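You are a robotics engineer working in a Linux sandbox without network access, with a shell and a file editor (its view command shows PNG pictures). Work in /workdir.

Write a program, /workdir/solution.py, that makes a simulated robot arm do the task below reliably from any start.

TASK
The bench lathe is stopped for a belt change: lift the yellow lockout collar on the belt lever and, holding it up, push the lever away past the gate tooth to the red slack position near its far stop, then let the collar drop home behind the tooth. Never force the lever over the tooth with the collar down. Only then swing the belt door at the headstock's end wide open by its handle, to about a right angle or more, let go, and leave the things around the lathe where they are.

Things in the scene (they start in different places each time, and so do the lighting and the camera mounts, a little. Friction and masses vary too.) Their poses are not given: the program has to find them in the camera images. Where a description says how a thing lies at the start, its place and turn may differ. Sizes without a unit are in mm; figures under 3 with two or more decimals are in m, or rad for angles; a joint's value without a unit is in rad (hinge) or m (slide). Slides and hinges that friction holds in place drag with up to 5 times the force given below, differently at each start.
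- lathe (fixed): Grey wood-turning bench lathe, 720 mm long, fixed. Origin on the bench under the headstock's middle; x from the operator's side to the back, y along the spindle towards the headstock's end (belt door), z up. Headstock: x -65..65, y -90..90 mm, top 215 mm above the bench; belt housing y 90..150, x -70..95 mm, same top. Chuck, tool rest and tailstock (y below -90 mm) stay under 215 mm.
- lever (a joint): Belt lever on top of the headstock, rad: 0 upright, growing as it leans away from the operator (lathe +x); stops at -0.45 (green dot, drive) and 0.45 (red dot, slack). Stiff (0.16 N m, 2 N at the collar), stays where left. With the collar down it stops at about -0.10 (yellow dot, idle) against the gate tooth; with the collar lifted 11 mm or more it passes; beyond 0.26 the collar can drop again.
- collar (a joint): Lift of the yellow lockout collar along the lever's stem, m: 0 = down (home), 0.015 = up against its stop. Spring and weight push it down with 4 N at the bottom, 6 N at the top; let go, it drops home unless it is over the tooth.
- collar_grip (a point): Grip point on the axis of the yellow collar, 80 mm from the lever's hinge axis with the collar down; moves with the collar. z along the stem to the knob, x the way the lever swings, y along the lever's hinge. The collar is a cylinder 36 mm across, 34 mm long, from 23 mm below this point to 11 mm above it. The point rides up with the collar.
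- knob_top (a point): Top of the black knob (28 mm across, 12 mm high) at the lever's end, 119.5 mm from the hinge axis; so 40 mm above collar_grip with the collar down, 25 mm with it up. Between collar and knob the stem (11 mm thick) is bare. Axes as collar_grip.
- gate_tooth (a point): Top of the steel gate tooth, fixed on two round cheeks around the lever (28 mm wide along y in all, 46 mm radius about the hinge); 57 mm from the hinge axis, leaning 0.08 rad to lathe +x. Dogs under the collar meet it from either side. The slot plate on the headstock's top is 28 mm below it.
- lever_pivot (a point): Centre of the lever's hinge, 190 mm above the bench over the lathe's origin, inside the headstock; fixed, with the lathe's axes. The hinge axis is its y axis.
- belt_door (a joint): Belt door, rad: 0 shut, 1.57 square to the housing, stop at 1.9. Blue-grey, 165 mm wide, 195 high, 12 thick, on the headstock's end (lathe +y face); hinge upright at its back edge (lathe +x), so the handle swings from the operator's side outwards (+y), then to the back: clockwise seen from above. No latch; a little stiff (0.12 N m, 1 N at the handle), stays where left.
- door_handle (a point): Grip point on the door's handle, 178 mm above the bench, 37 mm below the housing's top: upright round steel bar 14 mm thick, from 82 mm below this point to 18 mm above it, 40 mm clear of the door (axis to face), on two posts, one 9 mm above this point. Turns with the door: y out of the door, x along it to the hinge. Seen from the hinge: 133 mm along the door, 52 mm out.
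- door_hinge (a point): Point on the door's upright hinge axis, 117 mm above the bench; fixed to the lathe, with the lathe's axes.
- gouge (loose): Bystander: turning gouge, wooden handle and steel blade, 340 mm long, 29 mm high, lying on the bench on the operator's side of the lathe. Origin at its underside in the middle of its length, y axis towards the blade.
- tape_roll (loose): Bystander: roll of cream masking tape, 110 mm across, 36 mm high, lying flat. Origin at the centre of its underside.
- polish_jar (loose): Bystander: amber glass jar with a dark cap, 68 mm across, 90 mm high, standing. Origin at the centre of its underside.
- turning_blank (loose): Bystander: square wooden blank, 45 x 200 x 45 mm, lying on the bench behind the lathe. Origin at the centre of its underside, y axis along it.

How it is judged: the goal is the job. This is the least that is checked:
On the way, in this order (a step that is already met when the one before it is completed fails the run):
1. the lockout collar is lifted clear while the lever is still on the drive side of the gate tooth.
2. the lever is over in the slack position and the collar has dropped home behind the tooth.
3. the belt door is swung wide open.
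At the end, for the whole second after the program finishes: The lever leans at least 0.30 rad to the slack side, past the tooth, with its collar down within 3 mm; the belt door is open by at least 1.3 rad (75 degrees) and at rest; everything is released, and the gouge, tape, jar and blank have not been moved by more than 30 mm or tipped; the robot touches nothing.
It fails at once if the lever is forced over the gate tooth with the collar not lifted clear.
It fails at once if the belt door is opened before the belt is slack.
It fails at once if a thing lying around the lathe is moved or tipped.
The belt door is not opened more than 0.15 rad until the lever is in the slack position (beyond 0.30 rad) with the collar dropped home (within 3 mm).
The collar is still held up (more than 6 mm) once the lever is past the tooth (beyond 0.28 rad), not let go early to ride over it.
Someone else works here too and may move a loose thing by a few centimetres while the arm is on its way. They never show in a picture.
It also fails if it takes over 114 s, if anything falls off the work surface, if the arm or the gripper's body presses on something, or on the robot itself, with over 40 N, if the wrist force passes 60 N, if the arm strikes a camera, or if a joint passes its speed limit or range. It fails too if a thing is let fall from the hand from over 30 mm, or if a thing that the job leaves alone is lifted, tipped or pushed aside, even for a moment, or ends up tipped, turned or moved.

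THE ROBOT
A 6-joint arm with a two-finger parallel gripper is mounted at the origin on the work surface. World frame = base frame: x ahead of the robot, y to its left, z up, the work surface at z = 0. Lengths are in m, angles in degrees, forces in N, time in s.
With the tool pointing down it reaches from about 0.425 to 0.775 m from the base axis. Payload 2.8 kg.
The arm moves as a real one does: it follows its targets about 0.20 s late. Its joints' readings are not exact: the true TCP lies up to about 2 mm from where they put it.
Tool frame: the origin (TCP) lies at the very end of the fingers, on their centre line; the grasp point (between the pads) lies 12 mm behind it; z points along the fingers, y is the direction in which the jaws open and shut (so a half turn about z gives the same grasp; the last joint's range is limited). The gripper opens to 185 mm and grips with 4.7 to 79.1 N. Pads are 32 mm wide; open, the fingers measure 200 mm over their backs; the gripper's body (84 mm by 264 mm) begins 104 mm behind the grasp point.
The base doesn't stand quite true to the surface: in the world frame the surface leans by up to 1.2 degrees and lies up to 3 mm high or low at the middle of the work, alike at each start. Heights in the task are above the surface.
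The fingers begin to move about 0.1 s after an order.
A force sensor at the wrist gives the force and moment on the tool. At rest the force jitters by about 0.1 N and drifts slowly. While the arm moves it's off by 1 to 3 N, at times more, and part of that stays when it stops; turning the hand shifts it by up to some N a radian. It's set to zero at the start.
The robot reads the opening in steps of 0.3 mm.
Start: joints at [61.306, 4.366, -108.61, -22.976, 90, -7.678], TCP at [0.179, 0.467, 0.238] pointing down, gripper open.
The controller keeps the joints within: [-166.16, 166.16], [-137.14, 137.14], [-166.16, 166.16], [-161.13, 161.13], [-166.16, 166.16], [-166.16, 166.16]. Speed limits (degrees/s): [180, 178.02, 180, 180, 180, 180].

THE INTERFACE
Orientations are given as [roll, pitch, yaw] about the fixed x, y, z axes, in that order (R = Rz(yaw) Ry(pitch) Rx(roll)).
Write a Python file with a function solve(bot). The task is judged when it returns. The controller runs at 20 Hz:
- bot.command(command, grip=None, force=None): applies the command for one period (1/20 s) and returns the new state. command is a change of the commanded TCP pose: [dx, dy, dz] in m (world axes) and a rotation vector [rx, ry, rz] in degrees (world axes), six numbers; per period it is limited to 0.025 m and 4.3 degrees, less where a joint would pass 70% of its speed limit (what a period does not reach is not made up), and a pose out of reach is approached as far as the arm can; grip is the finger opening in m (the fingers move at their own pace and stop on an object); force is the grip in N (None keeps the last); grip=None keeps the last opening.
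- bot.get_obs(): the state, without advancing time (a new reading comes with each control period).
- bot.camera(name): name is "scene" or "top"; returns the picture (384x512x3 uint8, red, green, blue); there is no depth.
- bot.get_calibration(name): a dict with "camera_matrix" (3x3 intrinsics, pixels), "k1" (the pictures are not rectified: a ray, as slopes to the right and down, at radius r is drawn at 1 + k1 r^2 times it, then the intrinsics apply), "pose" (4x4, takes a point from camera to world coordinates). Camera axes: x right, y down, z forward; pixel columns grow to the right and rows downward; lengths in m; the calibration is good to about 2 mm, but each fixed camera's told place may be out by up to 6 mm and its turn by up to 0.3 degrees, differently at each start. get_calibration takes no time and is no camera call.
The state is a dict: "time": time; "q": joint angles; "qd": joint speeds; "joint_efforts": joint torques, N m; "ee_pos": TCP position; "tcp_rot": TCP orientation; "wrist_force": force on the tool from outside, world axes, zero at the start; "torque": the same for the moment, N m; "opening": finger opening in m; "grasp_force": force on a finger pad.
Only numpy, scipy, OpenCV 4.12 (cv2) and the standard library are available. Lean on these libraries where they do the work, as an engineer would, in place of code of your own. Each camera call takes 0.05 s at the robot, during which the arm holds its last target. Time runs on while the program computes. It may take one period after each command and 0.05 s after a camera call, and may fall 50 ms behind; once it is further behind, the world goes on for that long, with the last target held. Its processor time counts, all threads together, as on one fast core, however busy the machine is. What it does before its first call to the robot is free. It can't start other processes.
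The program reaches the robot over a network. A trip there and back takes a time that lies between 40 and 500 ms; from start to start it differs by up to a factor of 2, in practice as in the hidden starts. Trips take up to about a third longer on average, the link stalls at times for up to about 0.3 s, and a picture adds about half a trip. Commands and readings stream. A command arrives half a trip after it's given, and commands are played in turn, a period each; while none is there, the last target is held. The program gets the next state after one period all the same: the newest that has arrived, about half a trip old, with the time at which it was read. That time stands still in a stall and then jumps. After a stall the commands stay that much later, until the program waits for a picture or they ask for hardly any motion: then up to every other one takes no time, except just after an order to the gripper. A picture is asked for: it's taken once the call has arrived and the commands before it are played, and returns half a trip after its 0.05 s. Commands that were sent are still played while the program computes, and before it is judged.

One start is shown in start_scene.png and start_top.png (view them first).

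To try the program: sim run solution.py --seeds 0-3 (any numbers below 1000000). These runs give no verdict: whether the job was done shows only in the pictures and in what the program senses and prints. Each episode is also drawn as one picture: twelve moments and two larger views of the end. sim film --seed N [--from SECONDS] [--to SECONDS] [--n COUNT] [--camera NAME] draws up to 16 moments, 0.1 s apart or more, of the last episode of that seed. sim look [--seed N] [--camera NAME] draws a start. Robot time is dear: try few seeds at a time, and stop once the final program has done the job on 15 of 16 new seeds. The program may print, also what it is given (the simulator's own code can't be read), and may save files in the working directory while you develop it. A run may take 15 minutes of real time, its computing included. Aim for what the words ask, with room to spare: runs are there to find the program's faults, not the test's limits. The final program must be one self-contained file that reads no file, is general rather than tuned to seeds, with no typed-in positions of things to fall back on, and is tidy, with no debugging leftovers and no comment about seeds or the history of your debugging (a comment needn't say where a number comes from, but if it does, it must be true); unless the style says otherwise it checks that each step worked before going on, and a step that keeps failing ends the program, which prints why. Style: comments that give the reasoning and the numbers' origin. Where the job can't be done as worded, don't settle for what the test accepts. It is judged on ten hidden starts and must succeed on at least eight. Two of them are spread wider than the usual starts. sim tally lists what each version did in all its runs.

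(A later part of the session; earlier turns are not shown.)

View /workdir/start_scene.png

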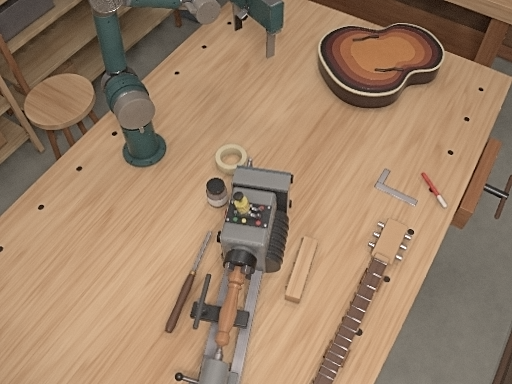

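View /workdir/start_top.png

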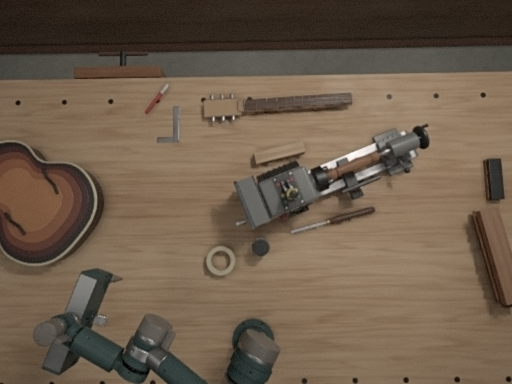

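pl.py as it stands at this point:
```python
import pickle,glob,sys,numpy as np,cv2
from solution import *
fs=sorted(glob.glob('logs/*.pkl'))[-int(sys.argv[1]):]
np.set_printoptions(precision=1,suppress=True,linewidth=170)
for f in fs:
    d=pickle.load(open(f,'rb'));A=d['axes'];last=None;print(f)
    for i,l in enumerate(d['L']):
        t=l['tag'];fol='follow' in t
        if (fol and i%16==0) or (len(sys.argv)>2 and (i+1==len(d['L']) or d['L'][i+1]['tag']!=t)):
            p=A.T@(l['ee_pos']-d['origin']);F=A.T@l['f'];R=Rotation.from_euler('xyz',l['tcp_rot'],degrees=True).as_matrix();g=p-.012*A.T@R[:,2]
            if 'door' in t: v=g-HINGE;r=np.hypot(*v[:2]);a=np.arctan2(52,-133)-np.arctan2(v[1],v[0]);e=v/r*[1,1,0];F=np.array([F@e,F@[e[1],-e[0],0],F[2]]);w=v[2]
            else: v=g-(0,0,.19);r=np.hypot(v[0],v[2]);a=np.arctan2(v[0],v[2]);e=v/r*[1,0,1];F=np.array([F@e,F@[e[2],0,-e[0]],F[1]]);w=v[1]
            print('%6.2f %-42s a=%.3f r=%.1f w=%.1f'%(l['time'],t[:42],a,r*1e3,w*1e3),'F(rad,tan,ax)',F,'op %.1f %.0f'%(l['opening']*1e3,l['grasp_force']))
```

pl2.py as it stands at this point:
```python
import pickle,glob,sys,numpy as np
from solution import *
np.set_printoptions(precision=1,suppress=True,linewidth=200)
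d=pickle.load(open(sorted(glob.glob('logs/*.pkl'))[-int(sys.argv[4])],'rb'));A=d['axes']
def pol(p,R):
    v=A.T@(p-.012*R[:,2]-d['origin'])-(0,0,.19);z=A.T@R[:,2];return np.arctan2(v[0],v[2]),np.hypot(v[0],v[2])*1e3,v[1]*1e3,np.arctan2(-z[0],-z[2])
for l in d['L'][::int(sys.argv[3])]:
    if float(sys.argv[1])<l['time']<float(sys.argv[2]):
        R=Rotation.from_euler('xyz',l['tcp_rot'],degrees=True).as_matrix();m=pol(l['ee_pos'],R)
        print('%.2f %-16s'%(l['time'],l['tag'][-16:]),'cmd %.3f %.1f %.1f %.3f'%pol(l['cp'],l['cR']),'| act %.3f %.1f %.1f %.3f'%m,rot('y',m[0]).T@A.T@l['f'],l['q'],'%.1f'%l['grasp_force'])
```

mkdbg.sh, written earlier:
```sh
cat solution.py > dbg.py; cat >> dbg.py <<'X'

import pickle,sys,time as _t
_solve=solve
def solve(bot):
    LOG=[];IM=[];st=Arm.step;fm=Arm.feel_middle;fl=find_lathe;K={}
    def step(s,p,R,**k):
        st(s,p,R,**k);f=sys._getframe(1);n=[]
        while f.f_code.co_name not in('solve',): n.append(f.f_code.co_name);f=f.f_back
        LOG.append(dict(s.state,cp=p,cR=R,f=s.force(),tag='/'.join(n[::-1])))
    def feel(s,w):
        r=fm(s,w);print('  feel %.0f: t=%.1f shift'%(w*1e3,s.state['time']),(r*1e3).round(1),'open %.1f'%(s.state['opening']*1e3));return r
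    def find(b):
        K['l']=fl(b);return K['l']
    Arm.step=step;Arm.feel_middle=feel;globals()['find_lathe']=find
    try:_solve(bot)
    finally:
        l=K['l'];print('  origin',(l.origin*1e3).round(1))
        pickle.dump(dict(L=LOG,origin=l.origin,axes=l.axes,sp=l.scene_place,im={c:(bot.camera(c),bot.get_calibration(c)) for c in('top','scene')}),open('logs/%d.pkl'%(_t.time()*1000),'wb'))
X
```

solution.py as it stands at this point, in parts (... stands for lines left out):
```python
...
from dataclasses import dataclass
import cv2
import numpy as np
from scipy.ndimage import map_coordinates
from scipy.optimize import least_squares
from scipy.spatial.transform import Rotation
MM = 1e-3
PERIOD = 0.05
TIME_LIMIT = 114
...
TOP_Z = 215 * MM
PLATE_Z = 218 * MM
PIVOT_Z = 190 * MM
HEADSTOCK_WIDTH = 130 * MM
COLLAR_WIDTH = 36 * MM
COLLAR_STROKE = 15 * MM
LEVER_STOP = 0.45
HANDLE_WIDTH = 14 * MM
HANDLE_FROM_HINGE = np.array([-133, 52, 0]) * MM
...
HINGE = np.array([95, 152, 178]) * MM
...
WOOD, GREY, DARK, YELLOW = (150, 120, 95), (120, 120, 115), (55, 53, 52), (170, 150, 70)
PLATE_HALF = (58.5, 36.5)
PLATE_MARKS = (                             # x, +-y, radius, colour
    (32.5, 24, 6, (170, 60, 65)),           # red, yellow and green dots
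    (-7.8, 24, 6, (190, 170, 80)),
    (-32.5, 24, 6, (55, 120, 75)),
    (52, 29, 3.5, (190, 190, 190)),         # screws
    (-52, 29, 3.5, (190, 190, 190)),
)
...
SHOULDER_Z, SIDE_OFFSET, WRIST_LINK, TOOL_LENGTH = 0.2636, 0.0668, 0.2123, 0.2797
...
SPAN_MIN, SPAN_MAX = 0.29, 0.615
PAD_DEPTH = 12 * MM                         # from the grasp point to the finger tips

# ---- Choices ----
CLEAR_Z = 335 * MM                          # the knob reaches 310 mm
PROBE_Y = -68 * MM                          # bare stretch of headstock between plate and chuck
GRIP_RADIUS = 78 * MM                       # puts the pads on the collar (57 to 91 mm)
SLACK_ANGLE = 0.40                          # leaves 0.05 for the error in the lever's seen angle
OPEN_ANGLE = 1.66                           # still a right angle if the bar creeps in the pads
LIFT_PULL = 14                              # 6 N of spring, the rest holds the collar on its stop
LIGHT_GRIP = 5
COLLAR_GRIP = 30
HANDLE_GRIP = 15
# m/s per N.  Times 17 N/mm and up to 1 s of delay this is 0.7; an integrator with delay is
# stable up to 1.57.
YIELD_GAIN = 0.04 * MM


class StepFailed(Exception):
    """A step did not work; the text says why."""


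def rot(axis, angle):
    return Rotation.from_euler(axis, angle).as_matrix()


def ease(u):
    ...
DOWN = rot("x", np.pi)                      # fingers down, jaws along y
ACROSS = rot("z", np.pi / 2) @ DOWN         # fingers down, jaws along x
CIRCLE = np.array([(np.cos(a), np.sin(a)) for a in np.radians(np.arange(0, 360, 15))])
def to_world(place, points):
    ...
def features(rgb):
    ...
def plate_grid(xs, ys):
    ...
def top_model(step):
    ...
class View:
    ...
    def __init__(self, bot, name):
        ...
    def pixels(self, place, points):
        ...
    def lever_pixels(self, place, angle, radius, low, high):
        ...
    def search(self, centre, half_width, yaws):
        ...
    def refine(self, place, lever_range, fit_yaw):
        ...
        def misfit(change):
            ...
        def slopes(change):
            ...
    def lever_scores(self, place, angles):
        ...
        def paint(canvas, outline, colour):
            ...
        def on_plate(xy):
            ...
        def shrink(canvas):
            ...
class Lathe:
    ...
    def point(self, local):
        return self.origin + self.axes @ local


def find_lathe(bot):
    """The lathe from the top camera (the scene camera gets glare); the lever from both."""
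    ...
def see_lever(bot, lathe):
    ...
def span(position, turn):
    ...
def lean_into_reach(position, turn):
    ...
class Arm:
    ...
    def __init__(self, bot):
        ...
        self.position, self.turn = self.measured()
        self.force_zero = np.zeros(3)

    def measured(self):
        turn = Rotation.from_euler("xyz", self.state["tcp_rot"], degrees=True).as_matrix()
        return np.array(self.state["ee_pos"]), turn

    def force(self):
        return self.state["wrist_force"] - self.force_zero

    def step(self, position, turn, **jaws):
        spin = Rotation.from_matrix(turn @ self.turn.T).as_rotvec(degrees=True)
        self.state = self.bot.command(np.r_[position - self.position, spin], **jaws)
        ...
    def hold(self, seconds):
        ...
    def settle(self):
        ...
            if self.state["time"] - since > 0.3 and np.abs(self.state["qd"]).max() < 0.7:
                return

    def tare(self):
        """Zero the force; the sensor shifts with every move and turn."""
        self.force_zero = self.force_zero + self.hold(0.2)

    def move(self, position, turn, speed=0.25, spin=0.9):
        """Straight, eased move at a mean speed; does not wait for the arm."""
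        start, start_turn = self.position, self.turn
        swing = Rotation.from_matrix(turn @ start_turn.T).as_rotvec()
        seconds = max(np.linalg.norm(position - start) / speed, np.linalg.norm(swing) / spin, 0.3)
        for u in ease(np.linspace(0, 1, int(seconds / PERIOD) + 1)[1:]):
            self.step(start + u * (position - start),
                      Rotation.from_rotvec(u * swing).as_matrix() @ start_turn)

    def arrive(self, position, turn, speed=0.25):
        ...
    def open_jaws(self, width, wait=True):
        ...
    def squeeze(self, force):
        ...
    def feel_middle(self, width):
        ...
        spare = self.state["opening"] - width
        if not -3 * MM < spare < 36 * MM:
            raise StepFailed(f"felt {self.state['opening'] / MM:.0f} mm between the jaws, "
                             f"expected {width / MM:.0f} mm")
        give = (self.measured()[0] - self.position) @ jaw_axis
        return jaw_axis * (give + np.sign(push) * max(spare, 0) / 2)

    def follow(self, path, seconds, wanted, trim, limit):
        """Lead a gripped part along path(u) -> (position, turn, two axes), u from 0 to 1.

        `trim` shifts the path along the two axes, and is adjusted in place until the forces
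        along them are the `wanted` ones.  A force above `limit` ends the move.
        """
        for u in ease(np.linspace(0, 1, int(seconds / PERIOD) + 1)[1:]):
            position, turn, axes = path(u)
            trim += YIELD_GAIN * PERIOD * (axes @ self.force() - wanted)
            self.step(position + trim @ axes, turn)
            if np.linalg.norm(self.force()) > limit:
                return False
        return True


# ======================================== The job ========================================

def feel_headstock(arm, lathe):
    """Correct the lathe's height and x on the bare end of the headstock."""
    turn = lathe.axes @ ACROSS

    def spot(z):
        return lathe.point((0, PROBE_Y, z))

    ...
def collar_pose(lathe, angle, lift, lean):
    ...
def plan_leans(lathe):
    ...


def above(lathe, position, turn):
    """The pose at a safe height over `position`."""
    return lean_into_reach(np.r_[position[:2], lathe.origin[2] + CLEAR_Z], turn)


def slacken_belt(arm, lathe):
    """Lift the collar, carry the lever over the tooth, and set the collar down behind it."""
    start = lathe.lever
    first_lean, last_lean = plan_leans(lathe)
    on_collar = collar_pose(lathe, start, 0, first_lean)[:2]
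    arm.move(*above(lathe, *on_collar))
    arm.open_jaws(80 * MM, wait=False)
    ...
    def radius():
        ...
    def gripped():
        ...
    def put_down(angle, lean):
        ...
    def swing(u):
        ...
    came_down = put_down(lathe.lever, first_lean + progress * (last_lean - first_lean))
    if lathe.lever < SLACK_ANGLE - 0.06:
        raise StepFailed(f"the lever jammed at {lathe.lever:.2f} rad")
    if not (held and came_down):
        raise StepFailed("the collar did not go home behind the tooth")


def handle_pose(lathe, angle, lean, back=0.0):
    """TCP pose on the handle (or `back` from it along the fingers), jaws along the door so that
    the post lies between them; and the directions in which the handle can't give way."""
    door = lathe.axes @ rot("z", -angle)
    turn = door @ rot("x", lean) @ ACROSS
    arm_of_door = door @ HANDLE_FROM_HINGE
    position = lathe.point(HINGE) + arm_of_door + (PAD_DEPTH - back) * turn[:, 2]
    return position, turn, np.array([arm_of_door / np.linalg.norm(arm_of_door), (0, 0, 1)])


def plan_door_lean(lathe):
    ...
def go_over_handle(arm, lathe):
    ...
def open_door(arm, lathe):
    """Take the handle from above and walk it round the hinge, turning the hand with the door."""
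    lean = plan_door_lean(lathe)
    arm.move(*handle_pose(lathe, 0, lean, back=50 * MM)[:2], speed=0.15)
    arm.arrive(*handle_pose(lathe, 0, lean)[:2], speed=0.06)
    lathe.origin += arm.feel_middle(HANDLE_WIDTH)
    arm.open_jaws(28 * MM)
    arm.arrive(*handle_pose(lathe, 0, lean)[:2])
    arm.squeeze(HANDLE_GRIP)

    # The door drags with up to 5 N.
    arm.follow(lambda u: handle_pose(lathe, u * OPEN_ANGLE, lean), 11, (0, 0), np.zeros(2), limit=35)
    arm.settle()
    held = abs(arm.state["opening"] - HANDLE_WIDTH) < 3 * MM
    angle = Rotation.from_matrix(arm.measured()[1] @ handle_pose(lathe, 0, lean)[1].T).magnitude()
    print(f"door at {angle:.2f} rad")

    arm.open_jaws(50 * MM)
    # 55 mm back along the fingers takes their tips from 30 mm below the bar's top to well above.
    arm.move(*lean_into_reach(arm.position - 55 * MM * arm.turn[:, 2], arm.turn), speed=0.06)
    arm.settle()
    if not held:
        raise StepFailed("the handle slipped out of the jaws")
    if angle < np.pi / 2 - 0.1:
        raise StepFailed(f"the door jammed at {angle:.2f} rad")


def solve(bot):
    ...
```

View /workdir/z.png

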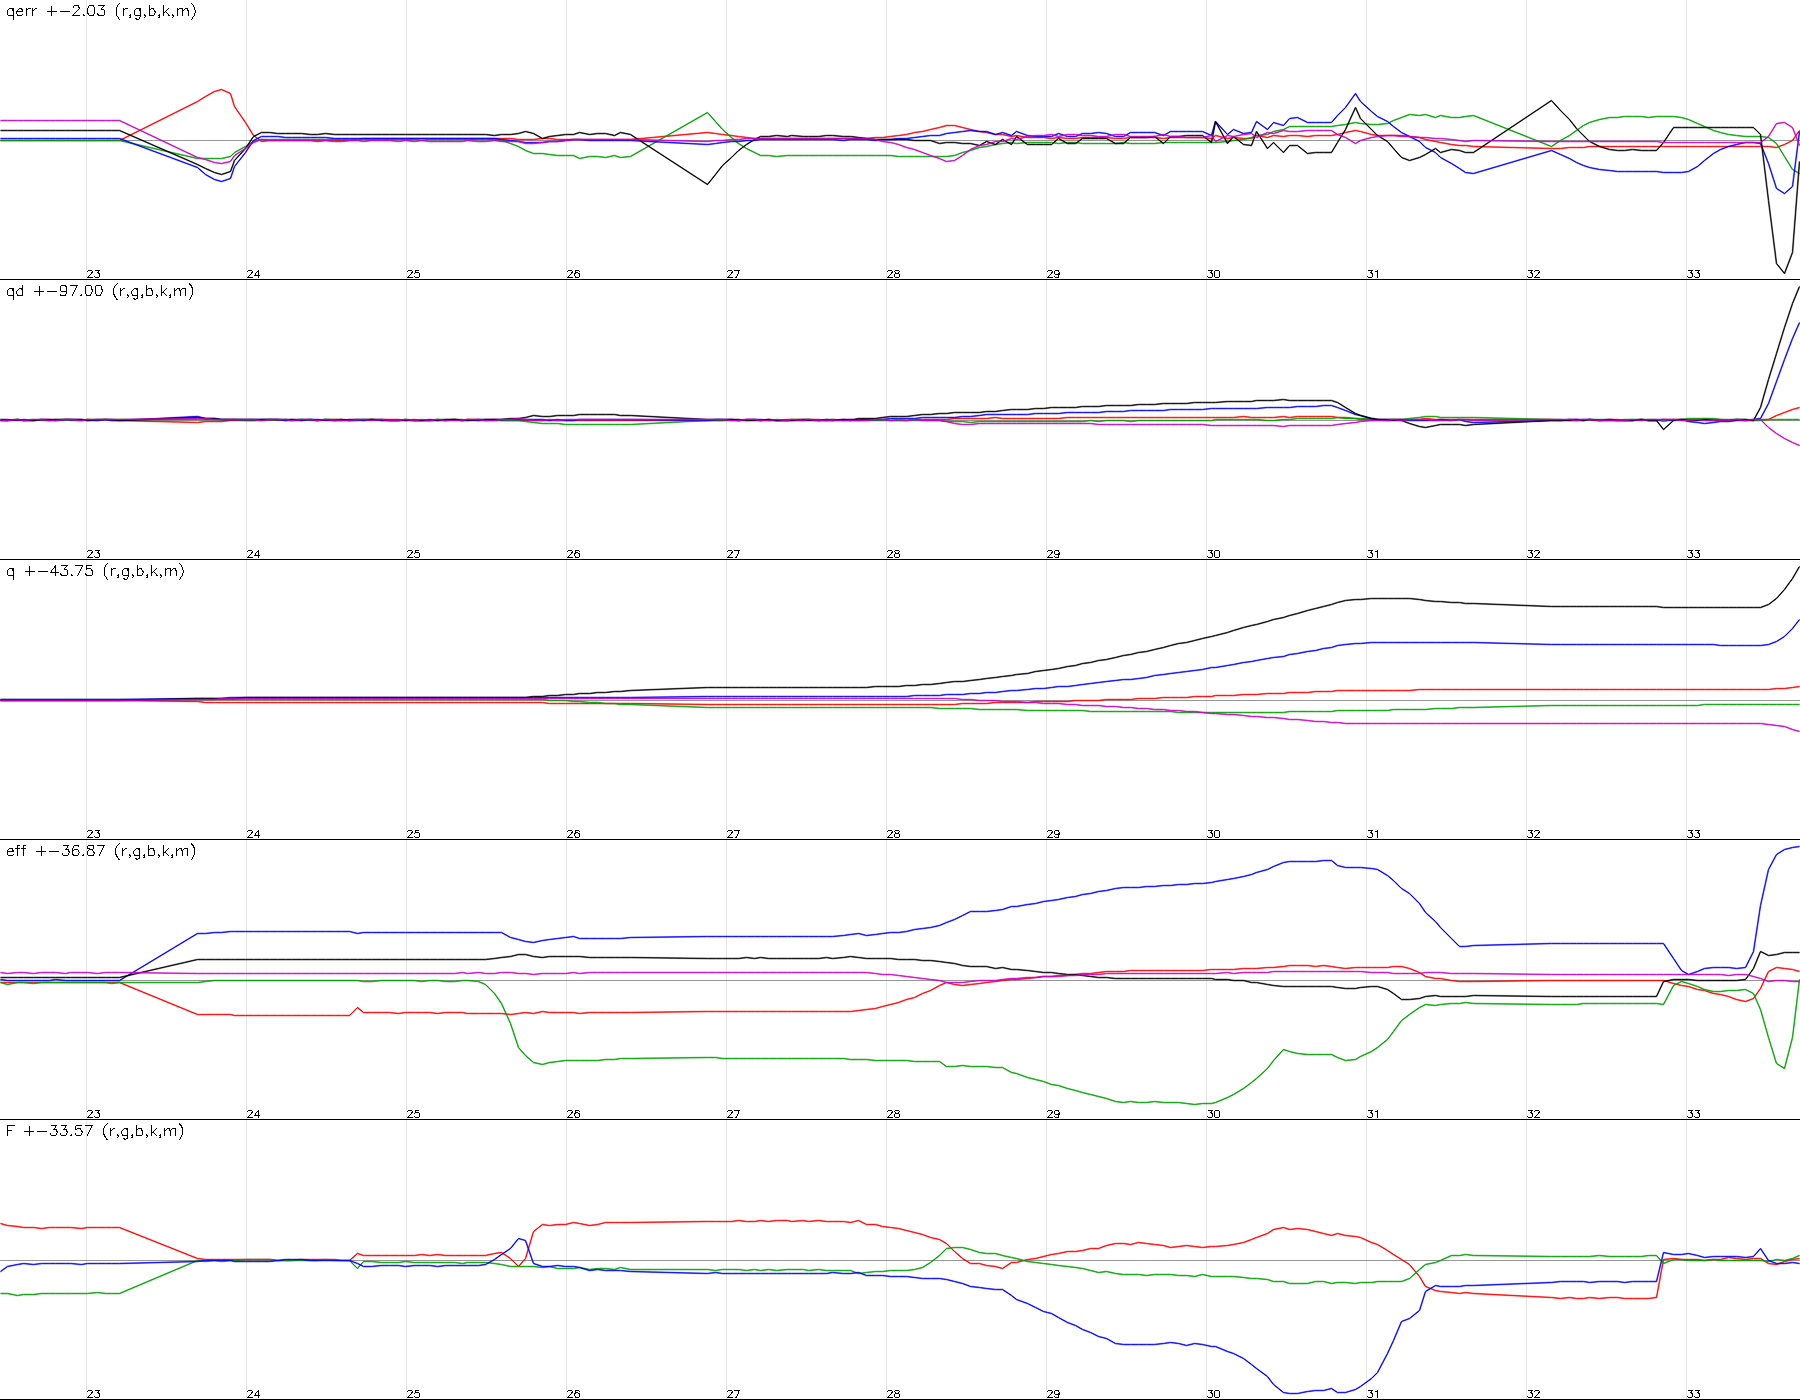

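```bash
cd /workdir; python3 - <<'E'
s=open('solution.py').read()
def rep(a,b):
    global s
    assert s.count(a)==1,a
    s=s.replace(a,b)
def between(a,b,new):
    global s
    i=s.index(a);j=s.index(b,i);s=s[:i]+new+s[j:]
between("LIFT_PULL = 14","\n\nclass StepFailed",'''ON_STOP_PULL = 11                           # the spring's 6 N and more than the sensor's error
LIFT_PULL = 15                              # holds the collar against its stop during the swing
LIGHT_GRIP = 5
COLLAR_GRIP = 25
HANDLE_GRIP = 15
# How far the hand yields to a force, m/N.  On the move, 1 mm of error builds up about 18 N/s
# (measured), so the loop's time constant is 1.1 s: stable with the link's delay of up to 1 s.
YIELD = 0.05 * MM
''')
rep("speed=0.25, spin=0.9","speed=0.25, spin=0.6")
between("    def follow(","\n\n# ======================================== The job",'''    def follow(self, path, seconds, offsets, wanted, limit):
        """Lead a gripped part along path(u) -> (position, turn, two axes), u from 0 to 1.

        The part can't give way along the two axes, and the moving arm works off any error there
        with ever more force.  So the path is shifted to where the part really runs, as told by
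        offsets(last estimate), and a little further to get the `wanted` forces.
        Returns the u reached (less than 1 if the force passed `limit`) and the last shift.
        """
        position, _, axes = path(0)
        shift = axes @ (self.position - position)
        for u in ease(np.linspace(0, 1, int(seconds / PERIOD) + 1)[1:]):
            position, turn, axes = path(u)
            shift += (offsets(shift) - shift) * PERIOD / 0.4
            self.step(position + (shift + YIELD * (axes @ self.force() - wanted)) @ axes, turn)
            if np.linalg.norm(self.force()) > limit:
                break
        return u, shift
''')
rep('''    def force(self):''','''    def grasp_point(self):
        position, turn = self.measured()
        return position - PAD_DEPTH * turn[:, 2]

    def holds(self, width):
        return abs(self.state["opening"] - width) < 3 * MM and self.state["grasp_force"] > 2

    def force(self):''')
between("def slacken_belt","def handle_pose",'''def take_hold(arm, lathe, pose, width, force):
    """Feel where the part is between the jaws, correct the lathe's place by that, and grip."""
    lathe.origin += arm.feel_middle(width)
    arm.open_jaws(arm.state["opening"] + 10 * MM)
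    arm.arrive(*pose()[:2])
    arm.squeeze(force)
    if not arm.holds(width):
        raise StepFailed(f"gripped {arm.state['opening'] / MM:.0f} mm, expected {width / MM:.0f} mm")


def slacken_belt(arm, lathe):
    """Lift the collar, carry the lever over the tooth, and set the collar down behind it."""
    start = lathe.lever
    first_lean, last_lean = plan_leans(lathe)

    def pose(u=0, lift=0):
        return collar_pose(lathe, start + u * (SLACK_ANGLE - start), lift,
                           first_lean + u * (last_lean - first_lean))

    def hand():
        """The grasp point's angle about the hinge, its lift, and its y."""
        x, y, z = lathe.local(arm.grasp_point()) - (0, 0, PIVOT_Z)
        return np.arctan2(x, z), np.hypot(x, z) - GRIP_RADIUS, y

    def pull():
        return -arm.force() @ lathe.axes @ rot("y", hand()[0])[:, 2]

    def offsets(last):
        _, lift, y = hand()
        beyond = lift - COLLAR_STROKE
        # Off its stop the collar says nothing of where the stop is: never follow it down.
        return np.array([beyond if pull() > ON_STOP_PULL else max(beyond, last[0]), y])

    arm.move(*above(lathe, *pose()[:2]))
    arm.open_jaws(80 * MM, wait=False)
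    arm.arrive(*pose()[:2], speed=0.08)
    take_hold(arm, lathe, pose, COLLAR_WIDTH, COLLAR_GRIP)

    # Joint friction leaves the arm up to 2 mm short, so the last of the lift is by feel.
    home = hand()[1]
    arm.move(*pose(0, COLLAR_STROKE)[:2], speed=0.012)
    arm.settle()
    for extra in np.arange(0, 7 * MM, 1.5 * MM * PERIOD):
        if pull() > ON_STOP_PULL:
            break
        arm.step(*pose(0, COLLAR_STROKE + extra)[:2])
    top = hand()[1]
    print(f"collar lifted {(top - home) / MM:.1f} mm, pulling {pull():.1f} N")
    lifted = arm.holds(COLLAR_WIDTH) and pull() > ON_STOP_PULL and top - home > 13 * MM

    u, shift = 0, np.zeros(2)
    if lifted:
        # The lever drags with up to 10 N, 18 N together with the pull.
        u, shift = arm.follow(lambda u: pose(u, COLLAR_STROKE), 2 + 11 * (SLACK_ANGLE - start),
                              offsets, (-LIFT_PULL, 0), limit=40)
        arm.settle()
    held, top = arm.holds(COLLAR_WIDTH), hand()[1]

    # Set the collar down; its spring does the last bit.  On the tooth it could sink 4 mm at most.
    position, turn, axes = pose(u, MM)
    arm.move(position + shift @ axes, turn, speed=0.008)
    arm.settle()
    lathe.lever, lift, _ = hand()
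    print(f"lever at {lathe.lever:.2f} rad, collar lowered {(top - lift) / MM:.1f} mm")
    arm.open_jaws(70 * MM)
    arm.move(*above(lathe, lathe.origin, lathe.axes @ DOWN), speed=0.08)

    if not lifted:
        raise StepFailed("the collar did not lift clear")
    if not held:
        raise StepFailed("the collar slipped out of the jaws")
    if lathe.lever < 0.34:
        raise StepFailed(f"the lever stuck at {lathe.lever:.2f} rad")
    if top - lift < 6 * MM:
        raise StepFailed("the collar did not come down behind the tooth")


''')
rep('''        return self.origin + self.axes @ local
''','''        return self.origin + self.axes @ local

    def local(self, point):
        return (point - self.origin) @ self.axes
''')
between("    arm.move(*handle_pose(lathe, 0, lean, back",'    print(f"door at','''
    def pose(u=0, back=0):
        return handle_pose(lathe, u * OPEN_ANGLE, lean, back)

    def offsets(_):
        x, y, z = lathe.local(arm.grasp_point()) - HINGE
        return np.array([np.hypot(x, y) - np.linalg.norm(HANDLE_FROM_HINGE), z])

    arm.move(*pose(back=50 * MM)[:2], speed=0.15)
    arm.arrive(*pose()[:2], speed=0.06)
    take_hold(arm, lathe, pose, HANDLE_WIDTH, HANDLE_GRIP)
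    arm.follow(pose, 12, offsets, (0, 0), limit=35)     # the door drags with up to 5 N
    arm.settle()
    held = arm.holds(HANDLE_WIDTH)
    x, y, _ = lathe.local(arm.grasp_point()) - HINGE
    angle = np.arctan2(HANDLE_FROM_HINGE[1], HANDLE_FROM_HINGE[0]) - np.arctan2(y, x)
''')
open('solution.py','w').write(s)
E
sh mkdbg.sh; sim run dbg.py --seeds 1; python3 pl.py 1 v | tail -n +25
```

```text
seed 1: ran (73.39 s, 0.97 s of it while the program computed)
  peaks (forces smoothed over 0.04 s; joint_speed as a share of its limit): {'wrist_N': 32.61, 'joint_speed': 0.36}
  printed:
    lathe at [ 0.638 -0.018], lever at -0.40 rad
      feel 130: t=16.5 shift [2.  0.6 0. ] open 132.9
      feel 36: t=23.7 shift [ 2.6 -8.1  0. ] open 50.2
    collar lifted 15.1 mm, pulling 11.4 N
    lever at 0.42 rad, collar lowered 7.0 mm
    lever seen at 0.45 rad
      feel 14: t=53.4 shift [-0.2 -0.1 -0. ] open 14.4
    door at 1.66 rad
    done: belt slack, door open
      origin [642.6 -25.4  -2.1]
seed 1 drawn, picture: /workdir/pics/film_29_1.png
1 run
 22.80 slacken_belt/take_hold/feel/feel_middle/sq a=-0.393 r=78.4 w=8.4 F(rad,tan,ax) [-0.  -0.1  0.1] op 79.9 0
 23.70 slacken_belt/take_hold/feel/feel_middle/sq a=-0.400 r=78.3 w=7.2 F(rad,tan,ax) [-2.8  4.1 -9.9] op 50.2 5
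 23.75 slacken_belt/take_hold/open_jaws           a=-0.400 r=78.2 w=7.2 F(rad,tan,ax) [-2.7  4.2 -9.9] op 50.2 5
 24.20 slacken_belt/take_hold/open_jaws/hold      a=-0.398 r=78.2 w=7.8 F(rad,tan,ax) [-0.1 -0.1  0. ] op 59.3 0
 24.46 slacken_belt/take_hold/arrive/move         a=-0.398 r=78.2 w=7.8 F(rad,tan,ax) [-0.  -0.1  0. ] op 60.2 0
 25.18 slacken_belt/take_hold/arrive/settle/hold  a=-0.397 r=78.0 w=0.5 F(rad,tan,ax) [-0.2  0.2 -0. ] op 60.2 0
 25.37 slacken_belt/take_hold/arrive/tare/hold    a=-0.396 r=78.1 w=0.2 F(rad,tan,ax) [-0.2 -0.1  0. ] op 60.2 0
 25.43 slacken_belt/take_hold/squeeze             a=-0.395 r=78.1 w=0.1 F(rad,tan,ax) [ 0.  -0.   0.2] op 60.2 0
 26.32 slacken_belt/take_hold/squeeze/hold        a=-0.395 r=78.3 w=-0.2 F(rad,tan,ax) [-2.1  0.6 -1. ] op 35.6 25
 27.52 slacken_belt/move                          a=-0.404 r=86.0 w=-0.3 F(rad,tan,ax) [-5.2  6.1 -5. ] op 35.6 25
 28.27 slacken_belt/settle/hold                   a=-0.406 r=91.0 w=-0.4 F(rad,tan,ax) [-6.1  6.2 -5.2] op 35.6 25
 31.02 slacken_belt                               a=-0.414 r=93.4 w=-0.4 F(rad,tan,ax) [-11.4   6.1  -6.5] op 35.6 25
 31.07 slacken_belt/follow                        a=-0.415 r=93.4 w=-0.4 F(rad,tan,ax) [-11.4   6.1  -6.5] op 35.6 25
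 31.87 slacken_belt/follow                        a=-0.417 r=93.4 w=-0.5 F(rad,tan,ax) [-7.1 -3.4 -0.6] op 35.6 25
 32.67 slacken_belt/follow                        a=-0.376 r=93.4 w=-0.6 F(rad,tan,ax) [-8.8 -5.8  1.5] op 35.6 25
 33.47 slacken_belt/follow                        a=-0.329 r=93.4 w=-0.5 F(rad,tan,ax) [-17.6  -6.2  -1. ] op 35.6 25
 34.27 slacken_belt/follow                        a=-0.265 r=93.5 w=-0.6 F(rad,tan,ax) [-20.   -6.7  -1.8] op 35.6 25
 35.08 slacken_belt/follow                        a=-0.187 r=93.5 w=-0.6 F(rad,tan,ax) [-26.6  -7.   -2.5] op 35.6 25
 35.87 slacken_belt/follow                        a=-0.106 r=93.4 w=-0.6 F(rad,tan,ax) [-24.1  -6.7  -1.5] op 35.6 25
 36.67 slacken_belt/follow                        a=-0.019 r=93.4 w=-0.6 F(rad,tan,ax) [-23.4  -6.3  -1.6] op 35.6 25
 37.47 slacken_belt/follow                        a=0.069 r=93.3 w=-0.6 F(rad,tan,ax) [-23.4  -5.8  -1.3] op 35.6 25
 38.27 slacken_belt/follow                        a=0.154 r=93.3 w=-0.6 F(rad,tan,ax) [-23.6  -5.2  -1.2] op 35.6 25
 39.07 slacken_belt/follow                        a=0.233 r=93.2 w=-0.6 F(rad,tan,ax) [-24.   -5.2  -0.7] op 35.6 25
 39.85 slacken_belt/follow                        a=0.299 r=93.2 w=-0.6 F(rad,tan,ax) [-24.4  -5.1  -0.6] op 35.6 25
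 40.65 slacken_belt/follow                        a=0.349 r=93.2 w=-0.6 F(rad,tan,ax) [-24.7  -4.9  -0.6] op 35.6 25
 41.47 slacken_belt/follow                        a=0.387 r=93.2 w=-0.6 F(rad,tan,ax) [-24.7  -5.1  -0.3] op 35.6 25
 41.82 slacken_belt/follow                        a=0.396 r=93.2 w=-0.6 F(rad,tan,ax) [-25.   -4.9  -0.3] op 35.6 25
 42.62 slacken_belt/settle/hold                   a=0.401 r=93.2 w=-0.6 F(rad,tan,ax) [-25.3  -4.6  -0.3] op 35.6 25
 44.26 slacken_belt/move                          a=0.422 r=88.6 w=-0.4 F(rad,tan,ax) [-3.  -6.8 -2. ] op 35.6 25
 45.06 slacken_belt/settle/hold                   a=0.423 r=86.2 w=-0.3 F(rad,tan,ax) [-2.8 -7.  -3.2] op 35.6 25
 45.11 slacken_belt/open_jaws                     a=0.423 r=86.2 w=-0.3 F(rad,tan,ax) [-2.6 -6.9 -3.3] op 35.6 25
 45.70 slacken_belt/open_jaws/hold                a=0.423 r=83.3 w=0.4 F(rad,tan,ax) [ 2.2  0.7 -0.2] op 69.3 0
 46.81 slacken_belt/move                          a=0.086 r=127.4 w=-0.5 F(rad,tan,ax) [ 1.3  1.1 -0.5] op 69.9 0
 46.85 go_over_handle/open_jaws                   a=0.071 r=131.7 w=-0.4 F(rad,tan,ax) [1.8 1.2 0.1] op 69.9 0
 49.45 go_over_handle/move                        a=-0.216 r=161.1 w=185.3 F(rad,tan,ax) [0.2 5.6 0.7] op 49.9 0
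 50.64 open_door/move                             a=0.003 r=141.4 w=127.6 F(rad,tan,ax) [-5.3  3.6  2.4] op 49.9 0
 51.43 open_door/arrive/move                      a=0.002 r=142.2 w=30.6 F(rad,tan,ax) [-5.4  3.2  1.9] op 49.9 0
 52.23 open_door/arrive/settle/hold               a=0.002 r=142.4 w=0.7 F(rad,tan,ax) [-5.2  2.9  1.6] op 49.9 0
 52.42 open_door/arrive/tare/hold                 a=0.001 r=142.5 w=0.5 F(rad,tan,ax) [-5.2  3.1  1.7] op 49.9 0
 52.47 open_door/take_hold/feel/feel_middle/squee a=0.001 r=142.5 w=0.4 F(rad,tan,ax) [ 0.1 -0.1 -0. ] op 49.9 0
 53.41 open_door/take_hold/feel/feel_middle/squee a=0.004 r=142.8 w=0.2 F(rad,tan,ax) [10.1 -1.5 10.3] op 14.4 5
 53.48 open_door/take_hold/open_jaws              a=0.004 r=142.8 w=0.2 F(rad,tan,ax) [10.2 -1.4 10.2] op 14.4 5
 53.92 open_door/take_hold/open_jaws/hold         a=0.004 r=142.8 w=0.2 F(rad,tan,ax) [-0.1 -0.2  0.4] op 23.4 0
 54.17 open_door/take_hold/arrive/move            a=0.004 r=142.8 w=0.1 F(rad,tan,ax) [ 0. -0. -0.] op 24.3 0
 54.91 open_door/take_hold/arrive/settle/hold     a=0.004 r=143.0 w=-0.1 F(rad,tan,ax) [-0.   0.1  0.1] op 24.3 0
 55.10 open_door/take_hold/arrive/tare/hold       a=0.003 r=143.0 w=-0.1 F(rad,tan,ax) [ 0.1  0.1 -0.2] op 24.3 0
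 55.15 open_door/take_hold/squeeze                a=0.003 r=143.0 w=-0.1 F(rad,tan,ax) [-0.  -0.1 -0. ] op 24.3 0
 55.95 open_door/take_hold/squeeze/hold           a=0.003 r=143.1 w=-0.1 F(rad,tan,ax) [ 2.4 -0.5  2.4] op 13.7 15
 56.50 open_door/follow                           a=0.003 r=143.1 w=-0.1 F(rad,tan,ax) [ 2.5 -0.5  2.2] op 13.7 15
 57.31 open_door/follow                           a=0.009 r=143.2 w=0.0 F(rad,tan,ax) [-15.7  -0.5 -11.9] op 13.7 15
 58.11 open_door/follow                           a=0.083 r=143.1 w=0.2 F(rad,tan,ax) [ 1.4 -2.9 -3.6] op 13.7 15
 58.90 open_door/follow                           a=0.188 r=143.1 w=0.4 F(rad,tan,ax) [ 1.9 -3.1 -2. ] op 13.7 15
 59.70 open_door/follow                           a=0.308 r=143.0 w=0.6 F(rad,tan,ax) [ 0.2 -3.4 -2.3] op 13.7 15
 60.50 open_door/follow                           a=0.449 r=142.9 w=0.9 F(rad,tan,ax) [-0.8 -4.6 -1.9] op 13.7 15
 61.29 open_door/follow                           a=0.603 r=142.9 w=1.2 F(rad,tan,ax) [-1.8 -4.9 -1.2] op 13.7 15
 62.10 open_door/follow                           a=0.768 r=142.8 w=1.4 F(rad,tan,ax) [-2.5 -5.4 -0.9] op 13.7 15
 62.90 open_door/follow                           a=0.933 r=142.8 w=1.6 F(rad,tan,ax) [-2.7 -5.1 -1.2] op 13.7 15
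 63.71 open_door/follow                           a=1.096 r=142.7 w=1.8 F(rad,tan,ax) [-2.5 -5.4 -1.7] op 13.7 15
 64.51 open_door/follow                           a=1.248 r=142.8 w=1.9 F(rad,tan,ax) [-5.1 -5.5 -2.7] op 13.7 15
 65.30 open_door/follow                           a=1.382 r=142.8 w=1.9 F(rad,tan,ax) [-10.2  -5.4  -2.4] op 13.7 15
 66.10 open_door/follow                           a=1.496 r=142.8 w=1.9 F(rad,tan,ax) [-11.6  -5.8  -2.2] op 13.7 15
 66.90 open_door/follow                           a=1.584 r=142.8 w=1.9 F(rad,tan,ax) [-12.   -5.2  -2.1] op 13.7 15
 67.71 open_door/follow                           a=1.639 r=142.8 w=1.8 F(rad,tan,ax) [-12.1  -4.9  -2. ] op 13.7 15
 67.95 open_door/follow                           a=1.649 r=142.8 w=1.8 F(rad,tan,ax) [-12.2  -5.1  -1.8] op 13.7 15
 68.73 open_door/settle/hold                      a=1.656 r=142.8 w=1.8 F(rad,tan,ax) [-12.1  -5.2  -2.1] op 13.7 15
 68.79 open_door/open_jaws                        a=1.656 r=142.8 w=1.8 F(rad,tan,ax) [-12.1  -5.1  -2. ] op 13.7 15
 69.38 open_door/open_jaws/hold                   a=1.657 r=143.9 w=2.7 F(rad,tan,ax) [-3.7 -4.3  0. ] op 48.7 0
 70.28 open_door/move                             a=1.662 r=142.4 w=29.0 F(rad,tan,ax) [-3.  -4.4 -0. ] op 49.9 0
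 71.07 open_door/settle/hold                      a=1.660 r=142.3 w=56.8 F(rad,tan,ax) [-3.3 -4.1 -0.1] op 49.9 0
```

View /workdir/pics/film_29_1.png

```bash
cd /workdir; python3 pl2.py 41.5 46.2 2 1; python3 jl.py 26 9
```

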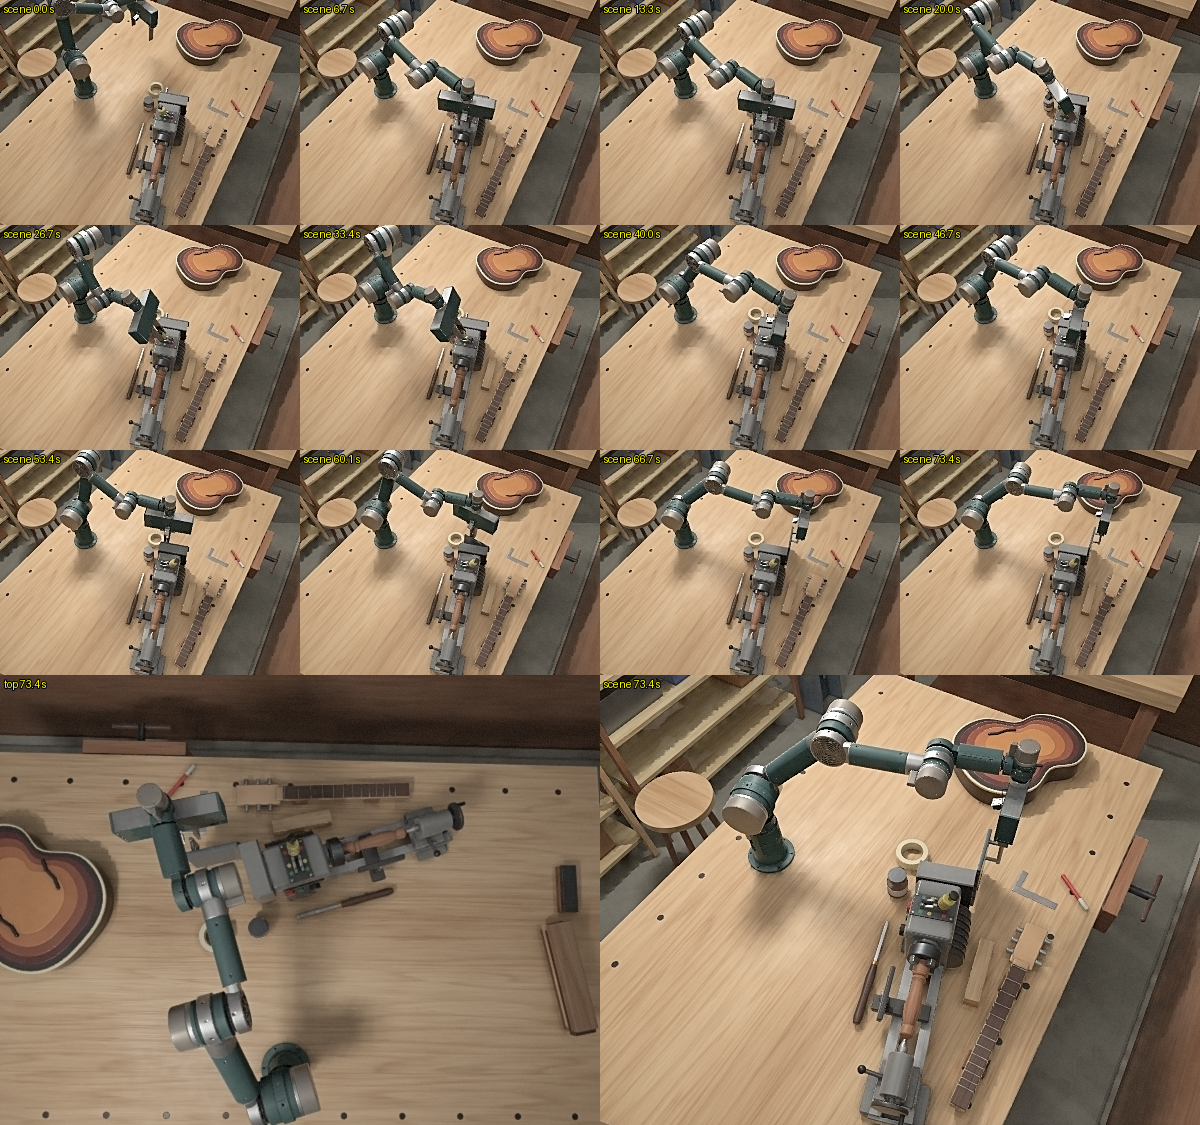

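```text
41.58 cken_belt/follow cmd 0.401 92.7 -0.6 0.239 | act 0.390 93.2 -0.6 0.227 [ -4.8  -0.3 -25. ] [ -5.   43.5 -35.7  22.8  85.1 -22.1] 25.0
41.67 cken_belt/follow cmd 0.402 92.7 -0.6 0.240 | act 0.393 93.2 -0.6 0.230 [ -4.7  -0.2 -25.1] [ -5.   43.8 -35.1  23.3  85.1 -22.1] 25.0
41.77 cken_belt/follow cmd 0.403 92.7 -0.6 0.240 | act 0.395 93.2 -0.6 0.232 [ -4.7  -0.2 -25. ] [ -5.   44.1 -34.5  23.7  85.  -22.1] 25.0
42.37 belt/settle/hold cmd 0.403 92.7 -0.6 0.240 | act 0.402 93.2 -0.5 0.238 [ -4.7  -0.2 -25.2] [ -4.9  44.8 -33.1  24.8  84.9 -22. ] 25.0
42.45 belt/settle/hold cmd 0.403 92.7 -0.6 0.240 | act 0.401 93.2 -0.6 0.238 [ -4.7  -0.3 -25.2] [ -4.9  44.8 -33.1  24.8  84.9 -22. ] 25.0
42.56 belt/settle/hold cmd 0.403 92.7 -0.6 0.240 | act 0.402 93.2 -0.6 0.238 [ -4.7  -0.4 -25.3] [ -4.9  44.8 -33.   24.9  84.9 -22. ] 25.0
42.66 lacken_belt/move cmd 0.403 92.7 -0.6 0.240 | act 0.401 93.2 -0.6 0.238 [ -4.5  -0.2 -25.3] [ -4.9  44.8 -33.   24.9  84.9 -22. ] 25.0
42.76 lacken_belt/move cmd 0.403 92.4 -0.6 0.240 | act 0.402 93.2 -0.6 0.238 [ -4.6  -0.5 -25.2] [ -4.9  44.8 -33.   24.9  84.9 -22. ] 25.0
42.86 lacken_belt/move cmd 0.403 91.9 -0.6 0.240 | act 0.402 93.2 -0.6 0.238 [ -4.6  -0.4 -25.2] [ -4.9  44.8 -33.   24.9  84.9 -22. ] 25.0
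42.96 lacken_belt/move cmd 0.403 91.1 -0.6 0.240 | act 0.401 93.2 -0.6 0.238 [ -4.5  -0.3 -25.3] [ -4.9  44.8 -33.   24.9  84.9 -22. ] 25.0
43.06 lacken_belt/move cmd 0.403 90.2 -0.6 0.240 | act 0.402 93.2 -0.6 0.238 [ -4.6  -0.3 -25.3] [ -4.9  44.8 -33.   24.9  84.9 -22. ] 25.0
43.15 lacken_belt/move cmd 0.403 89.2 -0.6 0.240 | act 0.402 93.2 -0.6 0.238 [ -4.6  -0.3 -25.3] [ -4.9  44.8 -33.   24.9  84.9 -22. ] 25.0
43.26 lacken_belt/move cmd 0.403 88.1 -0.6 0.240 | act 0.401 93.2 -0.6 0.238 [ -4.5  -0.3 -25.3] [ -4.9  44.8 -33.   24.9  84.9 -22. ] 25.0
43.35 lacken_belt/move cmd 0.403 86.9 -0.6 0.240 | act 0.405 93.1 -0.6 0.238 [ -5.2   1.  -17.9] [ -4.9  44.8 -33.1  24.7  84.9 -22. ] 25.0
43.47 lacken_belt/move cmd 0.403 85.6 -0.6 0.240 | act 0.413 93.0 -0.6 0.235 [ -6.2   1.1 -12.6] [ -4.9  44.7 -33.5  24.4  84.9 -22. ] 25.0
43.56 lacken_belt/move cmd 0.403 84.4 -0.6 0.240 | act 0.414 93.0 -0.6 0.234 [ -6.4   1.5 -10.4] [ -4.9  44.5 -33.8  24.   84.9 -22. ] 25.0
43.66 lacken_belt/move cmd 0.403 83.3 -0.6 0.240 | act 0.416 92.9 -0.6 0.232 [-6.3  1.8 -7.7] [ -4.9  44.3 -34.3  23.6  84.9 -22. ] 25.0
43.77 lacken_belt/move cmd 0.403 82.2 -0.6 0.240 | act 0.417 92.9 -0.5 0.229 [-6.4  2.1 -4.2] [ -4.9  44.1 -34.8  23.2  84.9 -22. ] 25.0
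43.86 lacken_belt/move cmd 0.403 81.2 -0.6 0.240 | act 0.418 92.6 -0.5 0.227 [-6.5  1.7 -3.4] [ -4.9  43.9 -35.3  22.8  84.9 -22. ] 25.0
43.95 lacken_belt/move cmd 0.403 80.4 -0.6 0.240 | act 0.419 91.7 -0.5 0.227 [-6.3 -0.1 -3.2] [ -4.9  43.8 -35.8  22.4  84.9 -22. ] 25.0
44.07 lacken_belt/move cmd 0.403 79.7 -0.6 0.240 | act 0.420 90.5 -0.4 0.227 [-6.9 -1.1 -3.1] [ -4.9  43.6 -36.4  22.   84.9 -22. ] 25.0
44.17 lacken_belt/move cmd 0.403 79.3 -0.6 0.240 | act 0.421 89.5 -0.4 0.227 [-6.8 -1.6 -2.9] [ -4.9  43.4 -36.9  21.6  84.9 -22. ] 25.0
44.26 lacken_belt/move cmd 0.403 79.2 -0.6 0.240 | act 0.422 88.6 -0.4 0.227 [-6.8 -2.  -3. ] [ -4.9  43.3 -37.3  21.3  84.9 -22. ] 25.0
44.80 belt/settle/hold cmd 0.403 79.2 -0.6 0.240 | act 0.423 86.3 -0.3 0.227 [-6.9 -3.2 -2.6] [ -4.9  43.  -38.4  20.5  84.8 -22. ] 25.0
44.91 belt/settle/hold cmd 0.403 79.2 -0.6 0.240 | act 0.423 86.3 -0.3 0.227 [-6.9 -3.2 -2.6] [ -4.9  43.  -38.4  20.5  84.8 -22. ] 25.0
45.00 belt/settle/hold cmd 0.403 79.2 -0.6 0.240 | act 0.423 86.3 -0.3 0.227 [-6.9 -3.2 -2.7] [ -4.9  43.  -38.4  20.5  84.8 -22. ] 25.0
45.11 n_belt/open_jaws cmd 0.403 79.2 -0.6 0.240 | act 0.423 86.2 -0.3 0.227 [-6.9 -3.3 -2.6] [ -4.9  43.  -38.4  20.5  84.8 -22. ] 25.0
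45.21 t/open_jaws/hold cmd 0.403 79.2 -0.6 0.240 | act 0.423 86.2 -0.3 0.227 [-7.  -3.2 -2.6] [ -4.9  43.  -38.4  20.5  84.8 -22. ] 25.0
45.31 t/open_jaws/hold cmd 0.403 79.2 -0.6 0.240 | act 0.423 86.3 -0.3 0.227 [-7.  -3.3 -2.7] [ -4.9  43.  -38.4  20.5  84.8 -22. ] 25.0
45.40 t/open_jaws/hold cmd 0.403 79.2 -0.6 0.240 | act 0.423 86.2 -0.3 0.227 [-7.  -3.3 -2.7] [ -4.9  43.  -38.4  20.5  84.8 -22. ] 25.0
45.50 t/open_jaws/hold cmd 0.403 79.2 -0.6 0.240 | act 0.432 87.6 -0.6 0.222 [ 0.6 -0.3  2.9] [ -4.9  43.  -38.4  20.3  84.8 -22. ] 0.0
45.60 t/open_jaws/hold cmd 0.403 79.2 -0.6 0.240 | act 0.427 85.8 -0.1 0.226 [ 0.8 -0.7  2.6] [ -4.9  42.9 -38.7  20.3  84.8 -22. ] 0.0
45.70 t/open_jaws/hold cmd 0.403 79.2 -0.6 0.240 | act 0.423 83.3 0.4 0.231 [ 0.7 -0.2  2.2] [ -4.9  42.9 -39.   20.3  84.8 -22. ] 0.0
45.80 lacken_belt/move cmd 0.385 80.7 -0.6 0.234 | act 0.421 82.0 0.7 0.233 [ 0.8 -0.3  2.2] [ -4.9  42.9 -39.2  20.3  84.8 -22. ] 0.0
45.90 lacken_belt/move cmd 0.340 85.1 -0.5 0.219 | act 0.419 81.4 0.9 0.234 [ 0.8 -0.   2.5] [ -4.9  42.9 -39.3  20.3  84.8 -22. ] 0.0
46.00 lacken_belt/move cmd 0.281 91.9 -0.5 0.196 | act 0.417 81.1 0.8 0.235 [ 0.7 -0.   2.5] [ -4.9  42.9 -39.3  20.3  84.8 -22.1] 0.0
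46.10 lacken_belt/move cmd 0.219 100.6 -0.4 0.168 | act 0.412 80.6 0.3 0.236 [1.4 0.1 2.5] [ -4.9  42.8 -39.4  20.3  84.8 -22.1] 0.0
```

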